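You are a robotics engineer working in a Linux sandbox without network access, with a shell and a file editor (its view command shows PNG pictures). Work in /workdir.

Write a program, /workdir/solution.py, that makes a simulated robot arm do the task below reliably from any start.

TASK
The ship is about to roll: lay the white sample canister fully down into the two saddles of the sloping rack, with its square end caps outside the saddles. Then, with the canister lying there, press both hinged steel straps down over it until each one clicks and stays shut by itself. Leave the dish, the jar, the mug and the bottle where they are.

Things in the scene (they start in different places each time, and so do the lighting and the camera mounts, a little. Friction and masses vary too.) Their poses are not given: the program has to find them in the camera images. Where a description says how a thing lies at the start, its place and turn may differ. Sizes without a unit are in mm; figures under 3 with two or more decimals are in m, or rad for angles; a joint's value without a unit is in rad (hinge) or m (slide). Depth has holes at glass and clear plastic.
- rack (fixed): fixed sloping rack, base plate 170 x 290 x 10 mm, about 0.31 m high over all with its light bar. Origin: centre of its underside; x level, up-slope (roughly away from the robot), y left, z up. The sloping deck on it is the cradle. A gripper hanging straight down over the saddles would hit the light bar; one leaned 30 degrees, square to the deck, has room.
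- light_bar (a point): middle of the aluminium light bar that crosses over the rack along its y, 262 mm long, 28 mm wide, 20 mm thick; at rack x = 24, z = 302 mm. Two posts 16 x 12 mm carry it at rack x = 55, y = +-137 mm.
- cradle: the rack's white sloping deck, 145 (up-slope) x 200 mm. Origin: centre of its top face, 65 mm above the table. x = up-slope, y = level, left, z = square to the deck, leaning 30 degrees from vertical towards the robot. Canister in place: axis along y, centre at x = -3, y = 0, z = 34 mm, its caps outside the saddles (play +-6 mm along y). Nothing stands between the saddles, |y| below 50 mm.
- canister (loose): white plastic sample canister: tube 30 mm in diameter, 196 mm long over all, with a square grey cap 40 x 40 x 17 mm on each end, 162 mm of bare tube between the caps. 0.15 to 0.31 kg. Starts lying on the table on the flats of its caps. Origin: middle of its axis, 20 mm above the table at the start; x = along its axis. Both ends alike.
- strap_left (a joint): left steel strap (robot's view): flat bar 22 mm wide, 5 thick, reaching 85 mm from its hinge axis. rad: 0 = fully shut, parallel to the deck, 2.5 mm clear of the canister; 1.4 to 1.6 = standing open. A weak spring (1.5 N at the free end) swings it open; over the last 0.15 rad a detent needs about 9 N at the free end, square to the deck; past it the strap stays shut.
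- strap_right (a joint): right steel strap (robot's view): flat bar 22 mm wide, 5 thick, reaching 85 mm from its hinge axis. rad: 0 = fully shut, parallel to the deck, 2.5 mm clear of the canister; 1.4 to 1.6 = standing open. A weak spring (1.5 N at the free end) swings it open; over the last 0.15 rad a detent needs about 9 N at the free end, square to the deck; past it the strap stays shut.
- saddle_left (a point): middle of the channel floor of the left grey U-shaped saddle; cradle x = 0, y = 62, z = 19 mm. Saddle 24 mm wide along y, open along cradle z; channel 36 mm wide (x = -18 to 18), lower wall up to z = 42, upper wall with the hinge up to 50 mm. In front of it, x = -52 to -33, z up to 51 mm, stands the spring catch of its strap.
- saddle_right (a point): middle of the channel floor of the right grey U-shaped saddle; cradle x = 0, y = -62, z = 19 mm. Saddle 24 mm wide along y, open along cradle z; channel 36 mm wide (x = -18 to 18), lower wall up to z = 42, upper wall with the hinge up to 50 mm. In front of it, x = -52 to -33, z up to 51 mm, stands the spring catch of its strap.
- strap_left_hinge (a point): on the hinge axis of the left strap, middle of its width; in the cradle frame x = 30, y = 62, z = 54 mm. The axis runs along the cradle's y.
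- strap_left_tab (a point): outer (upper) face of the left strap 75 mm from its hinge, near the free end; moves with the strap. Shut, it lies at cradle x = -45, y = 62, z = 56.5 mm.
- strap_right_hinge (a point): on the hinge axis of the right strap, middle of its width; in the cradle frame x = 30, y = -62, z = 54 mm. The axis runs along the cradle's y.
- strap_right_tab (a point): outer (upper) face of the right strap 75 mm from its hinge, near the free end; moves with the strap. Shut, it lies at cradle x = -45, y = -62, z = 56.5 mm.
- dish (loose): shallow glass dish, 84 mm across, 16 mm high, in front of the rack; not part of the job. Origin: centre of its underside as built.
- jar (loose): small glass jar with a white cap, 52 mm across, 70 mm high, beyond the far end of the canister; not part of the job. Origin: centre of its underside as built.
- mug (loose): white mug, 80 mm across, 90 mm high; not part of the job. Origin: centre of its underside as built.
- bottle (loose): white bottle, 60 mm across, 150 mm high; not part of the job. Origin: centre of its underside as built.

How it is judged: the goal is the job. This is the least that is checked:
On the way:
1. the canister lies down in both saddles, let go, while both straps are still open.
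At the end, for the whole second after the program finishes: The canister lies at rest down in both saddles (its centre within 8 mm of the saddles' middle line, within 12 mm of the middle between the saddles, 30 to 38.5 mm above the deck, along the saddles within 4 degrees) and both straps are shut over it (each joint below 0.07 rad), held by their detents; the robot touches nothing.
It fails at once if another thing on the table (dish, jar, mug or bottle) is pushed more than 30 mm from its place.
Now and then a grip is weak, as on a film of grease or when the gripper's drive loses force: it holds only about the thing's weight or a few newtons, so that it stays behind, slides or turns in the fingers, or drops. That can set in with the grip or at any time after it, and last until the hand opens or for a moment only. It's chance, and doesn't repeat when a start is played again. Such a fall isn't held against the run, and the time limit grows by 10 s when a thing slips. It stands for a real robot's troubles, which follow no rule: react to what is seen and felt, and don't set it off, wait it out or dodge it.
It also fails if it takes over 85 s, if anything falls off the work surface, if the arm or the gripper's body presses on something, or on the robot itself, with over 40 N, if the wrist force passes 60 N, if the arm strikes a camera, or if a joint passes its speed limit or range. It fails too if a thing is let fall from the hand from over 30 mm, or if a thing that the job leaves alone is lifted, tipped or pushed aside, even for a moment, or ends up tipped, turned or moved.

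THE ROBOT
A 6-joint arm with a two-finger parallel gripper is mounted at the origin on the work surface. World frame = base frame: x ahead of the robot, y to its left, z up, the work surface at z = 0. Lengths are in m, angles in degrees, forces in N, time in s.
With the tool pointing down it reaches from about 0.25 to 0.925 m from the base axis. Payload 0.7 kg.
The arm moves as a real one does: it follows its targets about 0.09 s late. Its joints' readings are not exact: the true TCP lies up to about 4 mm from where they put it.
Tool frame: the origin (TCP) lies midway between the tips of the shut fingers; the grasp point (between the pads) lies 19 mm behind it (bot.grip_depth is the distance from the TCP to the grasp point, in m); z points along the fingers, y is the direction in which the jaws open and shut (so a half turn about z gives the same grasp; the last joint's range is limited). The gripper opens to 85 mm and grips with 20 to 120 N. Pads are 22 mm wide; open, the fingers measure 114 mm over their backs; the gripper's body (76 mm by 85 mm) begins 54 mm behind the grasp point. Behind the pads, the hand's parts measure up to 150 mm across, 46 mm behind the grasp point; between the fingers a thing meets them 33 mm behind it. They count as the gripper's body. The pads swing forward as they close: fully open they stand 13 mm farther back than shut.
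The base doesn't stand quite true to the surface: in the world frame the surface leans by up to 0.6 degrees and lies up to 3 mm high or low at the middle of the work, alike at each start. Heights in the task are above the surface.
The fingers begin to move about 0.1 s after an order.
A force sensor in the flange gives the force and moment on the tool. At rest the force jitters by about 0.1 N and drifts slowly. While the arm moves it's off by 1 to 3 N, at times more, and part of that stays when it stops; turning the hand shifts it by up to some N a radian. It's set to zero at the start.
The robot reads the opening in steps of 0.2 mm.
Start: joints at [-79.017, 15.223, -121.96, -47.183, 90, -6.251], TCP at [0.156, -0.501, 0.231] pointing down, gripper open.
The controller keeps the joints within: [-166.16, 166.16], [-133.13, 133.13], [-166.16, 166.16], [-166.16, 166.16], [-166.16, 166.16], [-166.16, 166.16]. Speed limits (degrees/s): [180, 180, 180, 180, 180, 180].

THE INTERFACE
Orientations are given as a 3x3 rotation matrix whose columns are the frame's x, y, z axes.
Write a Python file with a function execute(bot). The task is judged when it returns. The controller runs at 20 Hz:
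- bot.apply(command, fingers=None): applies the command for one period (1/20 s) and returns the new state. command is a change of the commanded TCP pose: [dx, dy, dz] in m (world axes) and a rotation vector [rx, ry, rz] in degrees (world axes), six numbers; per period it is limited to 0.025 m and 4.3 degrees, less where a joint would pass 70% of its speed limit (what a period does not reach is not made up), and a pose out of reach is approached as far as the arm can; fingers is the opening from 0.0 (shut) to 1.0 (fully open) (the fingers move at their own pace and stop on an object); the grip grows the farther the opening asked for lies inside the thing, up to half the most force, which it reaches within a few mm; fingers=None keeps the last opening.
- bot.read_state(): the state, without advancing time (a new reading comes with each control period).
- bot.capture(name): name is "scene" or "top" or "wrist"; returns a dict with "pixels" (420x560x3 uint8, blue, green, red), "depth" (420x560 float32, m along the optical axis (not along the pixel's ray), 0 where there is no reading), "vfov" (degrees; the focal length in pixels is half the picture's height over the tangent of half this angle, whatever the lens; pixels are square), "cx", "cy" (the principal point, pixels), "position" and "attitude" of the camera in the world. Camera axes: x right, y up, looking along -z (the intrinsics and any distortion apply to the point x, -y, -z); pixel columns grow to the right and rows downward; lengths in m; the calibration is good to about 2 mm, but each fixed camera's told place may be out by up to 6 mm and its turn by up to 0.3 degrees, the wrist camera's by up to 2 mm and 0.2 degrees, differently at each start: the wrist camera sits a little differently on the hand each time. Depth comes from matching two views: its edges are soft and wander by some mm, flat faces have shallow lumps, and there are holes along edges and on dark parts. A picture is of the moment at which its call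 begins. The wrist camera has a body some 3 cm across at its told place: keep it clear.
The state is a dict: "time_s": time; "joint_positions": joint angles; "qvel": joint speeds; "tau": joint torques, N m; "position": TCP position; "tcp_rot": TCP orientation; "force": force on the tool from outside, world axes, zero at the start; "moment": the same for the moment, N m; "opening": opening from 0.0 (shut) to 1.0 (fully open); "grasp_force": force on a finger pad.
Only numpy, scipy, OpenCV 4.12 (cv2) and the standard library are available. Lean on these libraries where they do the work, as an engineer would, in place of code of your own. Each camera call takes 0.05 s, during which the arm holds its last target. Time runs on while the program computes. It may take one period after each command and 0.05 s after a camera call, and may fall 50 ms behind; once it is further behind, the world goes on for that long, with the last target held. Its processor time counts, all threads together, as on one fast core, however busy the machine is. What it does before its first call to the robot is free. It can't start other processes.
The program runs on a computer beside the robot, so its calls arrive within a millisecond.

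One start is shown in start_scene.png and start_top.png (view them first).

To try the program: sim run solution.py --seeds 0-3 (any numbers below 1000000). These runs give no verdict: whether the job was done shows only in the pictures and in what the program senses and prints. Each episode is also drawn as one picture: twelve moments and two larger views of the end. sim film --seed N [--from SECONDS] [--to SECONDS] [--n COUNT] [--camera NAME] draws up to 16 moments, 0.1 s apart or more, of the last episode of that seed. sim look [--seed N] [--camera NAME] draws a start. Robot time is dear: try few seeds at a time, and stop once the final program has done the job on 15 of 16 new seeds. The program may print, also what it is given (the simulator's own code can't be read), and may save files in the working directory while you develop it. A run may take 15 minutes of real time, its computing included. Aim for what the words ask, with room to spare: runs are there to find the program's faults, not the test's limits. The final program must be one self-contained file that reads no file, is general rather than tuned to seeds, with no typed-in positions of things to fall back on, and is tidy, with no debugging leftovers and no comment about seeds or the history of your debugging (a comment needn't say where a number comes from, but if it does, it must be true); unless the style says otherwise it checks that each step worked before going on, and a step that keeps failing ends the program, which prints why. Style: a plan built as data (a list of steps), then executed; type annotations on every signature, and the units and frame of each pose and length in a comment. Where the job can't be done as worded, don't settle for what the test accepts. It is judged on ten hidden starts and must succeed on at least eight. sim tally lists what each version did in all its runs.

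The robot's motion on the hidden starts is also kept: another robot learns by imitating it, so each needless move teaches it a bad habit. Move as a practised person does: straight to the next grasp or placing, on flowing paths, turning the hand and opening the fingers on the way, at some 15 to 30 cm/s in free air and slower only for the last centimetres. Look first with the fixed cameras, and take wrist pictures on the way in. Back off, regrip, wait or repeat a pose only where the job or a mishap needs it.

View /workdir/start_scene.png

View /workdir/start_top.png

```bash
cd /workdir; ls -la; sim --help; sim run --help; sim film --help; sim look --help; python3 -V; nproc
```

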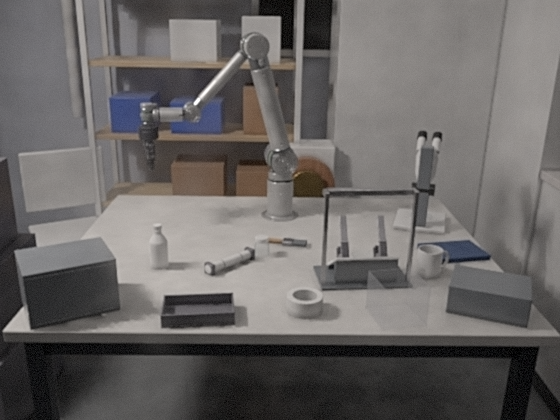

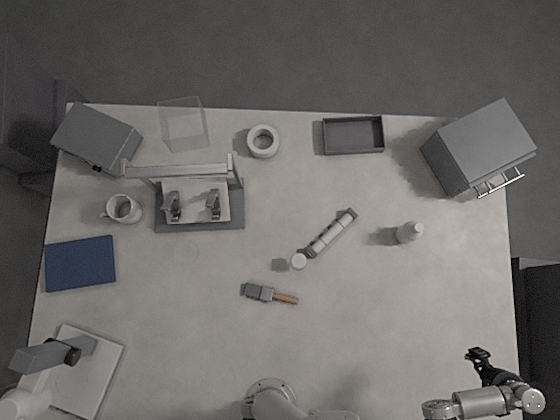

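```text
total 636
drwxr-xr-x  3 agent agent   4096 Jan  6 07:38 .
drwxr-xr-x 23 root  root    4096 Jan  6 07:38 ..
drwxr-xr-x  2 agent agent   4096 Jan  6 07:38 pics
-rw-r--r--  1 agent agent 323396 Jan  1  1970 start_scene.png
-rw-r--r--  1 agent agent 314150 Jan  1  1970 start_top.png
usage: sim [-h] {run,look,film,tally} ...

positional arguments:
  {run,look,film,tally}

options:
  -h, --help            show this help message and exit
usage: sim run [-h] [--seeds SEEDS] [--film] program

positional arguments:
  program

options:
  -h, --help     show this help message and exit
  --seeds SEEDS
  --film
usage: sim film [-h] [--seed SEED] [--from START] [--to STOP] [--n N]
                [--camera CAMERA]

options:
  -h, --help       show this help message and exit
  --seed SEED
  --from START
  --to STOP
  --n N
  --camera CAMERA
usage: sim look [-h] [--seed SEED] [--camera CAMERA]

options:
  -h, --help       show this help message and exit
  --seed SEED
  --camera CAMERA
Python 3.13.15
4
```

```bash
cd /workdir; mkdir -p dev data; cat > dev/grab.py <<'E'
import pickle, time, os, numpy as np
def execute(bot):
    s=bot.read_state()
    d={n:bot.capture(n) for n in ("scene","top","wrist")}
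    d['top2']=bot.capture('top'); d['scene2']=bot.capture('scene')
    d['state']=s
    k=len(os.listdir('/workdir/data'))
    pickle.dump(d,open(f'/workdir/data/g{k}.pkl','wb'))
    print(k,s,bot.grip_depth, [a for a in dir(bot) if not a.startswith('_')])
    for n in ("scene","top","wrist"):
        print(n,{a:b for a,b in d[n].items() if a not in('pixels','depth')})
E
sim run dev/grab.py --seeds 0-7; ls data pics; python3 -c "import matplotlib" ; pip list 2>/dev/null
```

```text
seed 0: ran (1.55 s)
  peaks (forces smoothed over 0.04 s; joint_speed as a share of its limit): {'wrist_N': 0.01, 'joint_speed': 0.0}
  printed:
    2 {'time_s': 0.0, 'joint_positions': array([ -79.01698852,   15.25257434, -121.9863755 ,  -47.16232646,
             90.00001989,   -6.25116705]), 'qvel': array([ 0.08860416, -0.04268697, -0.17611321, -0.02628605, -0.14155376,
           -0.0124969 ]), 'tau': array([ 1.69395135e-01, -2.15823938e+01,  1.13952556e+01, -2.53524007e+00,
            3.49440192e-03,  8.05354983e-03]), 'position': array([ 0.15547927, -0.501115  ,  0.23079159]), 'tcp_rot': array([[ 2.96277678e-01, -9.55101813e-01, -2.54444513e-04],
           [-9.55100921e-01, -2.96277752e-01,  1.31290102e-03],
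           [-1.32934040e-03, -1.45963079e-04, -9.99999106e-01]]), 'force': array([0., 0., 0.]), 'moment': array([-4.96448958e-05, -6.98519544e-04,  4.22541737e-04]), 'grasp_force': 0.0, 'opening': 1.0003747072599531} 0.0187 ['PlanningError', 'apply', 'capture', 'grip_depth', 'read_state']
    scene {'vfov': 40.58229304434275, 'cx': 278.8295438376046, 'cy': 214.11845421049546, 'position': array([ 2.25750284, -0.04578619,  0.82717147]), 'attitude': array([[ 0.01881567, -0.35367982,  0.93517729],
           [ 0.99980557,  0.00113807, -0.01968557],
           [ 0.00589809,  0.93536586,  0.35363246]])}
    top {'vfov': 54.54364132065735, 'cx': 284.0889262008038, 'cy': 208.12793099378058, 'position': array([ 0.32849068, -0.02424525,  1.30359341]), 'attitude': array([[-0.02418275,  0.97614912, -0.21575006],
           [-0.99970664, -0.02390491,  0.00389758],
           [-0.00135287,  0.21578102,  0.97644084]])}
    wrist {'vfov': 61.88987942378721, 'cx': 280.6459001501058, 'cy': 209.77972206890553, 'position': array([ 0.17395058, -0.58081839,  0.3733266 ]), 'attitude': array([[-9.55289880e-01,  2.80437224e-01,  9.36814185e-02],
           [-2.95670742e-01, -9.05814808e-01, -3.03444141e-01],
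           [-2.39016174e-04, -3.17575971e-01,  9.48232801e-01]])}
seed 1: ran (1.55 s)
  peaks (forces smoothed over 0.04 s; joint_speed as a share of its limit): {'wrist_N': 0.01, 'joint_speed': 0.0}
  printed:
    3 {'time_s': 0.0, 'joint_positions': array([ -79.01688782,   15.25266663, -121.98651594,  -47.1624267 ,
             90.00004834,   -6.25090069]), 'qvel': array([-0.02826232,  0.03969575, -0.1511876 ,  0.03701606,  0.18364917,
            0.13496176]), 'tau': array([ 1.73920883e-01, -2.16097609e+01,  1.14055850e+01, -2.53214071e+00,
            2.65566047e-02,  1.91403938e-02]), 'position': array([ 0.1554801 , -0.50111391,  0.23079006]), 'tcp_rot': array([[ 2.96274916e-01, -9.55102670e-01, -2.54399968e-04],
           [-9.55101775e-01, -2.96274989e-01,  1.31526522e-03],
           [-1.33158567e-03, -1.46702232e-04, -9.99999103e-01]]), 'force': array([0., 0., 0.]), 'moment': array([0.00809624, 0.00539718, 0.00305075]), 'grasp_force': 0.0, 'opening': 1.0003747072599531} 0.0187 ['PlanningError', 'apply', 'capture', 'grip_depth', 'read_state']
    scene {'vfov': 40.58229304434275, 'cx': 278.8295438376046, 'cy': 214.11845421049546, 'position': array([ 2.25993923, -0.0672283 ,  0.7887884 ]), 'attitude': array([[ 0.03407071, -0.34055177,  0.93960826],
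           [ 0.99938727,  0.00406814, -0.03476387],
           [ 0.00801644,  0.94021696,  0.34048171]])}
    top {'vfov': 54.54364132065735, 'cx': 284.0889262008038, 'cy': 208.12793099378058, 'position': array([ 0.31118129, -0.01365709,  1.32480693]), 'attitude': array([[-3.86437004e-02,  9.73986789e-01, -2.23285465e-01],
           [-9.99213792e-01, -3.96459028e-02, -5.67531346e-06],
           [-8.85788154e-03,  2.23109697e-01,  9.74753097e-01]])}
    wrist {'vfov': 61.88987942378721, 'cx': 280.6459001501058, 'cy': 209.77972206890553, 'position': array([ 0.17395042, -0.5808184 ,  0.37332623]), 'attitude': array([[-9.55289880e-01,  2.80437224e-01,  9.36814185e-02],
           [-2.95670742e-01, -9.05814808e-01, -3.03444141e-01],
           [-2.39016174e-04, -3.17575971e-01,  9.48232801e-01]])}
seed 2: ran (1.55 s)
  peaks (forces smoothed over 0.04 s; joint_speed as a share of its limit): {'wrist_N': 0.01, 'joint_speed': 0.0}
  printed:
    1 {'time_s': 0.0, 'joint_positions': array([ -79.01675227,   15.25267007, -121.98645117,  -47.16233585,
             89.99993877,   -6.25081989]), 'qvel': array([-0.04933703, -0.06581842,  0.1005951 ,  0.10502468,  0.10176162,
           -0.13676238]), 'tau': array([ 1.69470109e-01, -2.16281574e+01,  1.13944400e+01, -2.53565612e+00,
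            5.38811815e-03, -1.53278990e-02]), 'position': array([ 0.15548092, -0.5011138 ,  0.23079022]), 'tcp_rot': array([[ 2.96275829e-01, -9.55102386e-01, -2.56378482e-04],
           [-9.55101491e-01, -2.96275904e-01,  1.31540620e-03],
           [-1.33230637e-03, -1.44855592e-04, -9.99999102e-01]]), 'force': array([0., 0., 0.]), 'moment': array([-0.00012429,  0.00117621,  0.00088697]), 'grasp_force': 0.0, 'opening': 1.0003747072599531} 0.0187 ['PlanningError', 'apply', 'capture', 'grip_depth', 'read_state']
    scene {'vfov': 40.58229304434275, 'cx': 278.8295438376046, 'cy': 214.11845421049546, 'position': array([ 2.27667792, -0.03963985,  0.81275718]), 'attitude': array([[ 0.01632383, -0.35098858,  0.93623744],
           [ 0.99960253,  0.02725407, -0.00721129],
           [-0.02298521,  0.93598303,  0.35129396]])}
    top {'vfov': 54.54364132065735, 'cx': 284.0889262008038, 'cy': 208.12793099378058, 'position': array([0.32265952, 0.00330209, 1.32999726]), 'attitude': array([[-0.0961528 ,  0.97102024, -0.21880203],
           [-0.99535743, -0.09285749,  0.02531923],
           [ 0.00426808,  0.22022074,  0.97544073]])}
    wrist {'vfov': 61.88987942378721, 'cx': 280.6459001501058, 'cy': 209.77972206890553, 'position': array([ 0.17395153, -0.58081866,  0.3733252 ]), 'attitude': array([[-9.55289880e-01,  2.80437224e-01,  9.36814185e-02],
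           [-2.95670742e-01, -9.05814808e-01, -3.03444141e-01],
           [-2.39016174e-04, -3.17575971e-01,  9.48232801e-01]])}
seed 3: ran (1.55 s)
  peaks (forces smoothed over 0.04 s; joint_speed as a share of its limit): {'wrist_N': 0.01, 'joint_speed': 0.0}
  printed:
    0 {'time_s': 0.0, 'joint_positions': array([ -79.01684994,   15.25265195, -121.98655175,  -47.16234729,
             90.00018387,   -6.25095375]), 'qvel': array([-0.07716852,  0.09434325,  0.01162107,  0.13866558, -0.03402545,
           -0.09707559]), 'tau': array([ 1.52002565e-01, -2.16590654e+01,  1.13897383e+01, -2.51224197e+00,
            1.52364750e-02, -3.28737452e-03]), 'position': array([ 0.15548082, -0.50111314,  0.23078972]), 'tcp_rot': array([[ 2.96276432e-01, -9.55102200e-01, -2.52412937e-04],
           [-9.55101303e-01, -2.96276502e-01,  1.31743845e-03],
           [-1.33307238e-03, -1.49246037e-04, -9.99999100e-01]]), 'force': array([0., 0., 0.]), 'moment': array([-0.00637372,  0.0009983 ,  0.00485885]), 'grasp_force': 0.0, 'opening': 1.0003747072599531} 0.0187 ['PlanningError', 'apply', 'capture', 'grip_depth', 'read_state']
    scene {'vfov': 40.58229304434275, 'cx': 278.8295438376046, 'cy': 214.11845421049546, 'position': array([ 2.2759137 , -0.05507964,  0.81405064]), 'attitude': array([[ 0.01854207, -0.35332613,  0.93531644],
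           [ 0.99979552,  0.01410208, -0.01449311],
           [-0.00806911,  0.93539391,  0.35351537]])}
    top {'vfov': 54.54364132065735, 'cx': 284.0889262008038, 'cy': 208.12793099378058, 'position': array([ 0.33569721, -0.01349553,  1.33079875]), 'attitude': array([[ 0.09040431,  0.97778892, -0.18909229],
           [-0.99587448,  0.09024719, -0.00945908],
           [ 0.00781607,  0.18916733,  0.98191376]])}
    wrist {'vfov': 61.88987942378721, 'cx': 280.6459001501058, 'cy': 209.77972206890553, 'position': array([ 0.17395093, -0.58081846,  0.37332643]), 'attitude': array([[-9.55289880e-01,  2.80437224e-01,  9.36814185e-02],
           [-2.95670742e-01, -9.05814808e-01, -3.03444141e-01],
           [-2.39016174e-04, -3.17575971e-01,  9.48232801e-01]])}
seed 4: ran (1.55 s)
  peaks (forces smoothed over 0.04 s; joint_speed as a share of its limit): {'wrist_N': 0.01, 'joint_speed': 0.0}
  printed:
    5 {'time_s': 0.0, 'joint_positions': array([ -79.01686409,   15.25267087, -121.98647961,  -47.16226655,
             90.00006934,   -6.25096061]), 'qvel': array([-0.01437531,  0.04992342, -0.05494302, -0.03138596, -0.07864094,
            0.02770321]), 'tau': array([ 1.65830447e-01, -2.16443504e+01,  1.13896448e+01, -2.52737985e+00,
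           -1.32762370e-02, -1.17150536e-02]), 'position': array([ 0.15548033, -0.50111353,  0.23078981]), 'tcp_rot': array([[ 2.96276310e-01, -9.55102237e-01, -2.54466419e-04],
           [-9.55101340e-01, -2.96276383e-01,  1.31752911e-03],
           [-1.33376739e-03, -1.47311446e-04, -9.99999100e-01]]), 'force': array([0., 0., 0.]), 'moment': array([ 0.00113065, -0.00211469,  0.0098957 ]), 'grasp_force': 0.0, 'opening': 1.0003747072599531} 0.0187 ['PlanningError', 'apply', 'capture', 'grip_depth', 'read_state']
    scene {'vfov': 40.58229304434275, 'cx': 278.8295438376046, 'cy': 214.11845421049546, 'position': array([ 2.27348171, -0.02999702,  0.81369508]), 'attitude': array([[ 0.02120437, -0.33898578,  0.9405525 ],
           [ 0.99972378,  0.01672664, -0.01650989],
           [-0.01013567,  0.94064279,  0.33924683]])}
    top {'vfov': 54.54364132065735, 'cx': 284.0889262008038, 'cy': 208.12793099378058, 'position': array([ 0.31226889, -0.02675749,  1.3281955 ]), 'attitude': array([[ 0.08211842,  0.97120457, -0.22364759],
           [-0.99661439,  0.08093291, -0.01447811],
           [ 0.00403925,  0.22407933,  0.97456254]])}
    wrist {'vfov': 61.88987942378721, 'cx': 280.6459001501058, 'cy': 209.77972206890553, 'position': array([ 0.17394995, -0.58081832,  0.37332628]), 'attitude': array([[-9.55289880e-01,  2.80437224e-01,  9.36814185e-02],
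           [-2.95670742e-01, -9.05814808e-01, -3.03444141e-01],
           [-2.39016174e-04, -3.17575971e-01,  9.48232801e-01]])}
seed 5: ran (1.55 s)
  peaks (forces smoothed over 0.04 s; joint_speed as a share of its limit): {'wrist_N': 0.01, 'joint_speed': 0.0}
  printed:
    6 {'time_s': 0.0, 'joint_positions': array([ -79.01684236,   15.25256408, -121.98650579,  -47.16250087,
             90.00008847,   -6.25108715]), 'qvel': array([ 0.05001689,  0.18826193, -0.08926504, -0.10678741,  0.05144566,
           -0.01515406]), 'tau': array([ 1.67894797e-01, -2.16826008e+01,  1.13687411e+01, -2.51776066e+00,
           -1.88776536e-02,  9.42182495e-03]), 'position': array([ 0.15548072, -0.50111416,  0.23079128]), 'tcp_rot': array([[ 2.96278783e-01, -9.55101470e-01, -2.53091988e-04],
           [-9.55100580e-01, -2.96278855e-01,  1.31219699e-03],
           [-1.32826708e-03, -1.47047823e-04, -9.99999107e-01]]), 'force': array([0., 0., 0.]), 'moment': array([-0.00952353, -0.00334953, -0.00081249]), 'grasp_force': 0.0, 'opening': 1.0003747072599531} 0.0187 ['PlanningError', 'apply', 'capture', 'grip_depth', 'read_state']
    scene {'vfov': 40.58229304434275, 'cx': 278.8295438376046, 'cy': 214.11845421049546, 'position': array([ 2.26370286, -0.05800149,  0.81299589]), 'attitude': array([[ 0.01286096, -0.3443662 ,  0.93874731],
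           [ 0.99972899, -0.01379052, -0.01875527],
           [ 0.01940449,  0.93873412,  0.34409551]])}
    top {'vfov': 54.54364132065735, 'cx': 284.0889262008038, 'cy': 208.12793099378058, 'position': array([ 0.32105096, -0.00182063,  1.3157677 ]), 'attitude': array([[-0.10058889,  0.9720736 , -0.21202545],
           [-0.99492701, -0.09859045,  0.02000437],
           [-0.00145796,  0.21296207,  0.97705938]])}
    wrist {'vfov': 61.88987942378721, 'cx': 280.6459001501058, 'cy': 209.77972206890553, 'position': array([ 0.17395169, -0.58081866,  0.37332548]), 'attitude': array([[-9.55289880e-01,  2.80437224e-01,  9.36814185e-02],
           [-2.95670742e-01, -9.05814808e-01, -3.03444141e-01],
           [-2.39016174e-04, -3.17575971e-01,  9.48232801e-01]])}
seed 6: ran (1.55 s)
  peaks (forces smoothed over 0.04 s; joint_speed as a share of its limit): {'wrist_N': 0.01, 'joint_speed': 0.0}
  printed:
    7 {'time_s': 0.0, 'joint_positions': array([ -79.01699757,   15.25254754, -121.98650943,  -47.1623905 ,
             89.99990531,   -6.25083728]), 'qvel': array([-0.08726498,  0.15561016,  0.00557652, -0.04472974, -0.0547813 ,
            0.04031118]), 'tau': array([ 1.59340766e-01, -2.16465531e+01,  1.13930592e+01, -2.50782198e+00,
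            2.53615339e-02,  9.03776750e-03]), 'position': array([ 0.15547861, -0.50111428,  0.23079109]), 'tcp_rot': array([[ 2.96272030e-01, -9.55103564e-01, -2.56550847e-04],
           [-9.55102672e-01, -2.96272106e-01,  1.31325856e-03],
           [-1.33030679e-03, -1.44049379e-04, -9.99999105e-01]]), 'force': array([0., 0., 0.]), 'moment': array([ 0.00117793, -0.0063733 ,  0.00439463]), 'grasp_force': 0.0, 'opening': 1.0003747072599531} 0.0187 ['PlanningError', 'apply', 'capture', 'grip_depth', 'read_state']
    scene {'vfov': 40.58229304434275, 'cx': 278.8295438376046, 'cy': 214.11845421049546, 'position': array([ 2.25909589, -0.05159027,  0.81970174]), 'attitude': array([[ 0.02482576, -0.35254753,  0.93546455],
           [ 0.99969014,  0.00705561, -0.02387117],
           [ 0.00181545,  0.93576731,  0.35261345]])}
    top {'vfov': 54.54364132065735, 'cx': 284.0889262008038, 'cy': 208.12793099378058, 'position': array([ 0.3482389 , -0.02781675,  1.31794297]), 'attitude': array([[ 0.02427018,  0.97947588, -0.20009488],
           [-0.99968193,  0.02515109,  0.00186123],
           [ 0.00685563,  0.19998606,  0.97977476]])}
    wrist {'vfov': 61.88987942378721, 'cx': 280.6459001501058, 'cy': 209.77972206890553, 'position': array([ 0.1739505, -0.5808184,  0.3733264]), 'attitude': array([[-9.55289880e-01,  2.80437224e-01,  9.36814185e-02],
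           [-2.95670742e-01, -9.05814808e-01, -3.03444141e-01],
           [-2.39016174e-04, -3.17575971e-01,  9.48232801e-01]])}
seed 7: ran (1.55 s)
  peaks (forces smoothed over 0.04 s; joint_speed as a share of its limit): {'wrist_N': 0.01, 'joint_speed': 0.0}
  printed:
    4 {'time_s': 0.0, 'joint_positions': array([ -79.01696067,   15.2526743 , -121.98653089,  -47.16253954,
             90.00007016,   -6.25105454]), 'qvel': array([-0.06329577,  0.01628855,  0.00205569,  0.05926932,  0.13949221,
           -0.11018458]), 'tau': array([ 1.65288533e-01, -2.16230230e+01,  1.13761434e+01, -2.48791871e+00,
           -1.06033522e-02, -2.93182428e-02]), 'position': array([ 0.1554796 , -0.50111439,  0.23079022]), 'tcp_rot': array([[ 2.96276267e-01, -9.55102251e-01, -2.53724475e-04],
           [-9.55101358e-01, -2.96276339e-01,  1.31379234e-03],
           [-1.32997858e-03, -1.46912899e-04, -9.99999105e-01]]), 'force': array([0., 0., 0.]), 'moment': array([ 0.00751045, -0.00261783, -0.00693443]), 'grasp_force': 0.0, 'opening': 1.0003747072599531} 0.0187 ['PlanningError', 'apply', 'capture', 'grip_depth', 'read_state']
    scene {'vfov': 40.58229304434275, 'cx': 278.8295438376046, 'cy': 214.11845421049546, 'position': array([ 2.251389  , -0.0629962 ,  0.78820364]), 'attitude': array([[ 0.03220861, -0.33775211,  0.94068386],
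           [ 0.99913368,  0.03569621, -0.0213932 ],
           [-0.02635325,  0.94055797,  0.33860923]])}
    top {'vfov': 54.54364132065735, 'cx': 284.0889262008038, 'cy': 208.12793099378058, 'position': array([ 0.30782906, -0.02309596,  1.30886064]), 'attitude': array([[ 0.10262513,  0.96820694, -0.22813024],
           [-0.99469322,  0.10157318, -0.01637951],
           [ 0.00731316,  0.22860055,  0.97349284]])}
    wrist {'vfov': 61.88987942378721, 'cx': 280.6459001501058, 'cy': 209.77972206890553, 'position': array([ 0.17394974, -0.58081827,  0.37332646]), 'attitude': array([[-9.55289880e-01,  2.80437224e-01,  9.36814185e-02],
           [-2.95670742e-01, -9.05814808e-01, -3.03444141e-01],
           [-2.39016174e-04, -3.17575971e-01,  9.48232801e-01]])}
8 run
data:
g0.pkl
g1.pkl
g2.pkl
g3.pkl
g4.pkl
g5.pkl
g6.pkl
g7.pkl

pics:
Traceback (most recent call last):
  File "<string>", line 1, in <module>
    import matplotlib
ModuleNotFoundError: No module named 'matplotlib'
```

```bash
cd /workdir; cat > dev/v.py <<'E'
import pickle, numpy as np, cv2
def load(k): return pickle.load(open(f'/workdir/data/g{k}.pkl','rb'))
def cloud(c):
    h,w=c['depth'].shape; f=h/2/np.tan(np.radians(c['vfov'])/2)
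    v,u=np.mgrid[:h,:w]; d=c['depth']
    P=np.stack([(u-c['cx'])/f*d,-(v-c['cy'])/f*d,-d],-1)
    return P@c['attitude'].T+c['position']
E
python3 - <<'E'
import sys; sys.path.insert(0,'dev')
from v import *
ims=[];hs=[]
for k in range(8):
    d=load(k); c=d['top']; ims.append(c['pixels'])
    P=cloud(c); z=P[...,2]
    h=cv2.applyColorMap(np.clip((z+0.01)/0.12*255,0,255).astype(np.uint8),cv2.COLORMAP_TURBO); h[c['depth']==0]=0; hs.append(h)
cv2.imwrite('pics/a.png',np.vstack([np.hstack(ims[i:i+3]+[ims[0]*0]*(i+3-8 if i+3>8 else 0)) for i in (0,3,6)]))
cv2.imwrite('pics/b.png',np.vstack([np.hstack([cv2.resize(x[80:340,60:460],None,fx=2,fy=2,interpolation=cv2.INTER_NEAREST) for x in (ims[i],hs[i])]) for i in (0,1,2)]))
print(d['top'].keys())
E
```

View /workdir/pics/a.png

View /workdir/pics/b.png

```text
dict_keys(['pixels', 'depth', 'vfov', 'cx', 'cy', 'position', 'attitude'])
```

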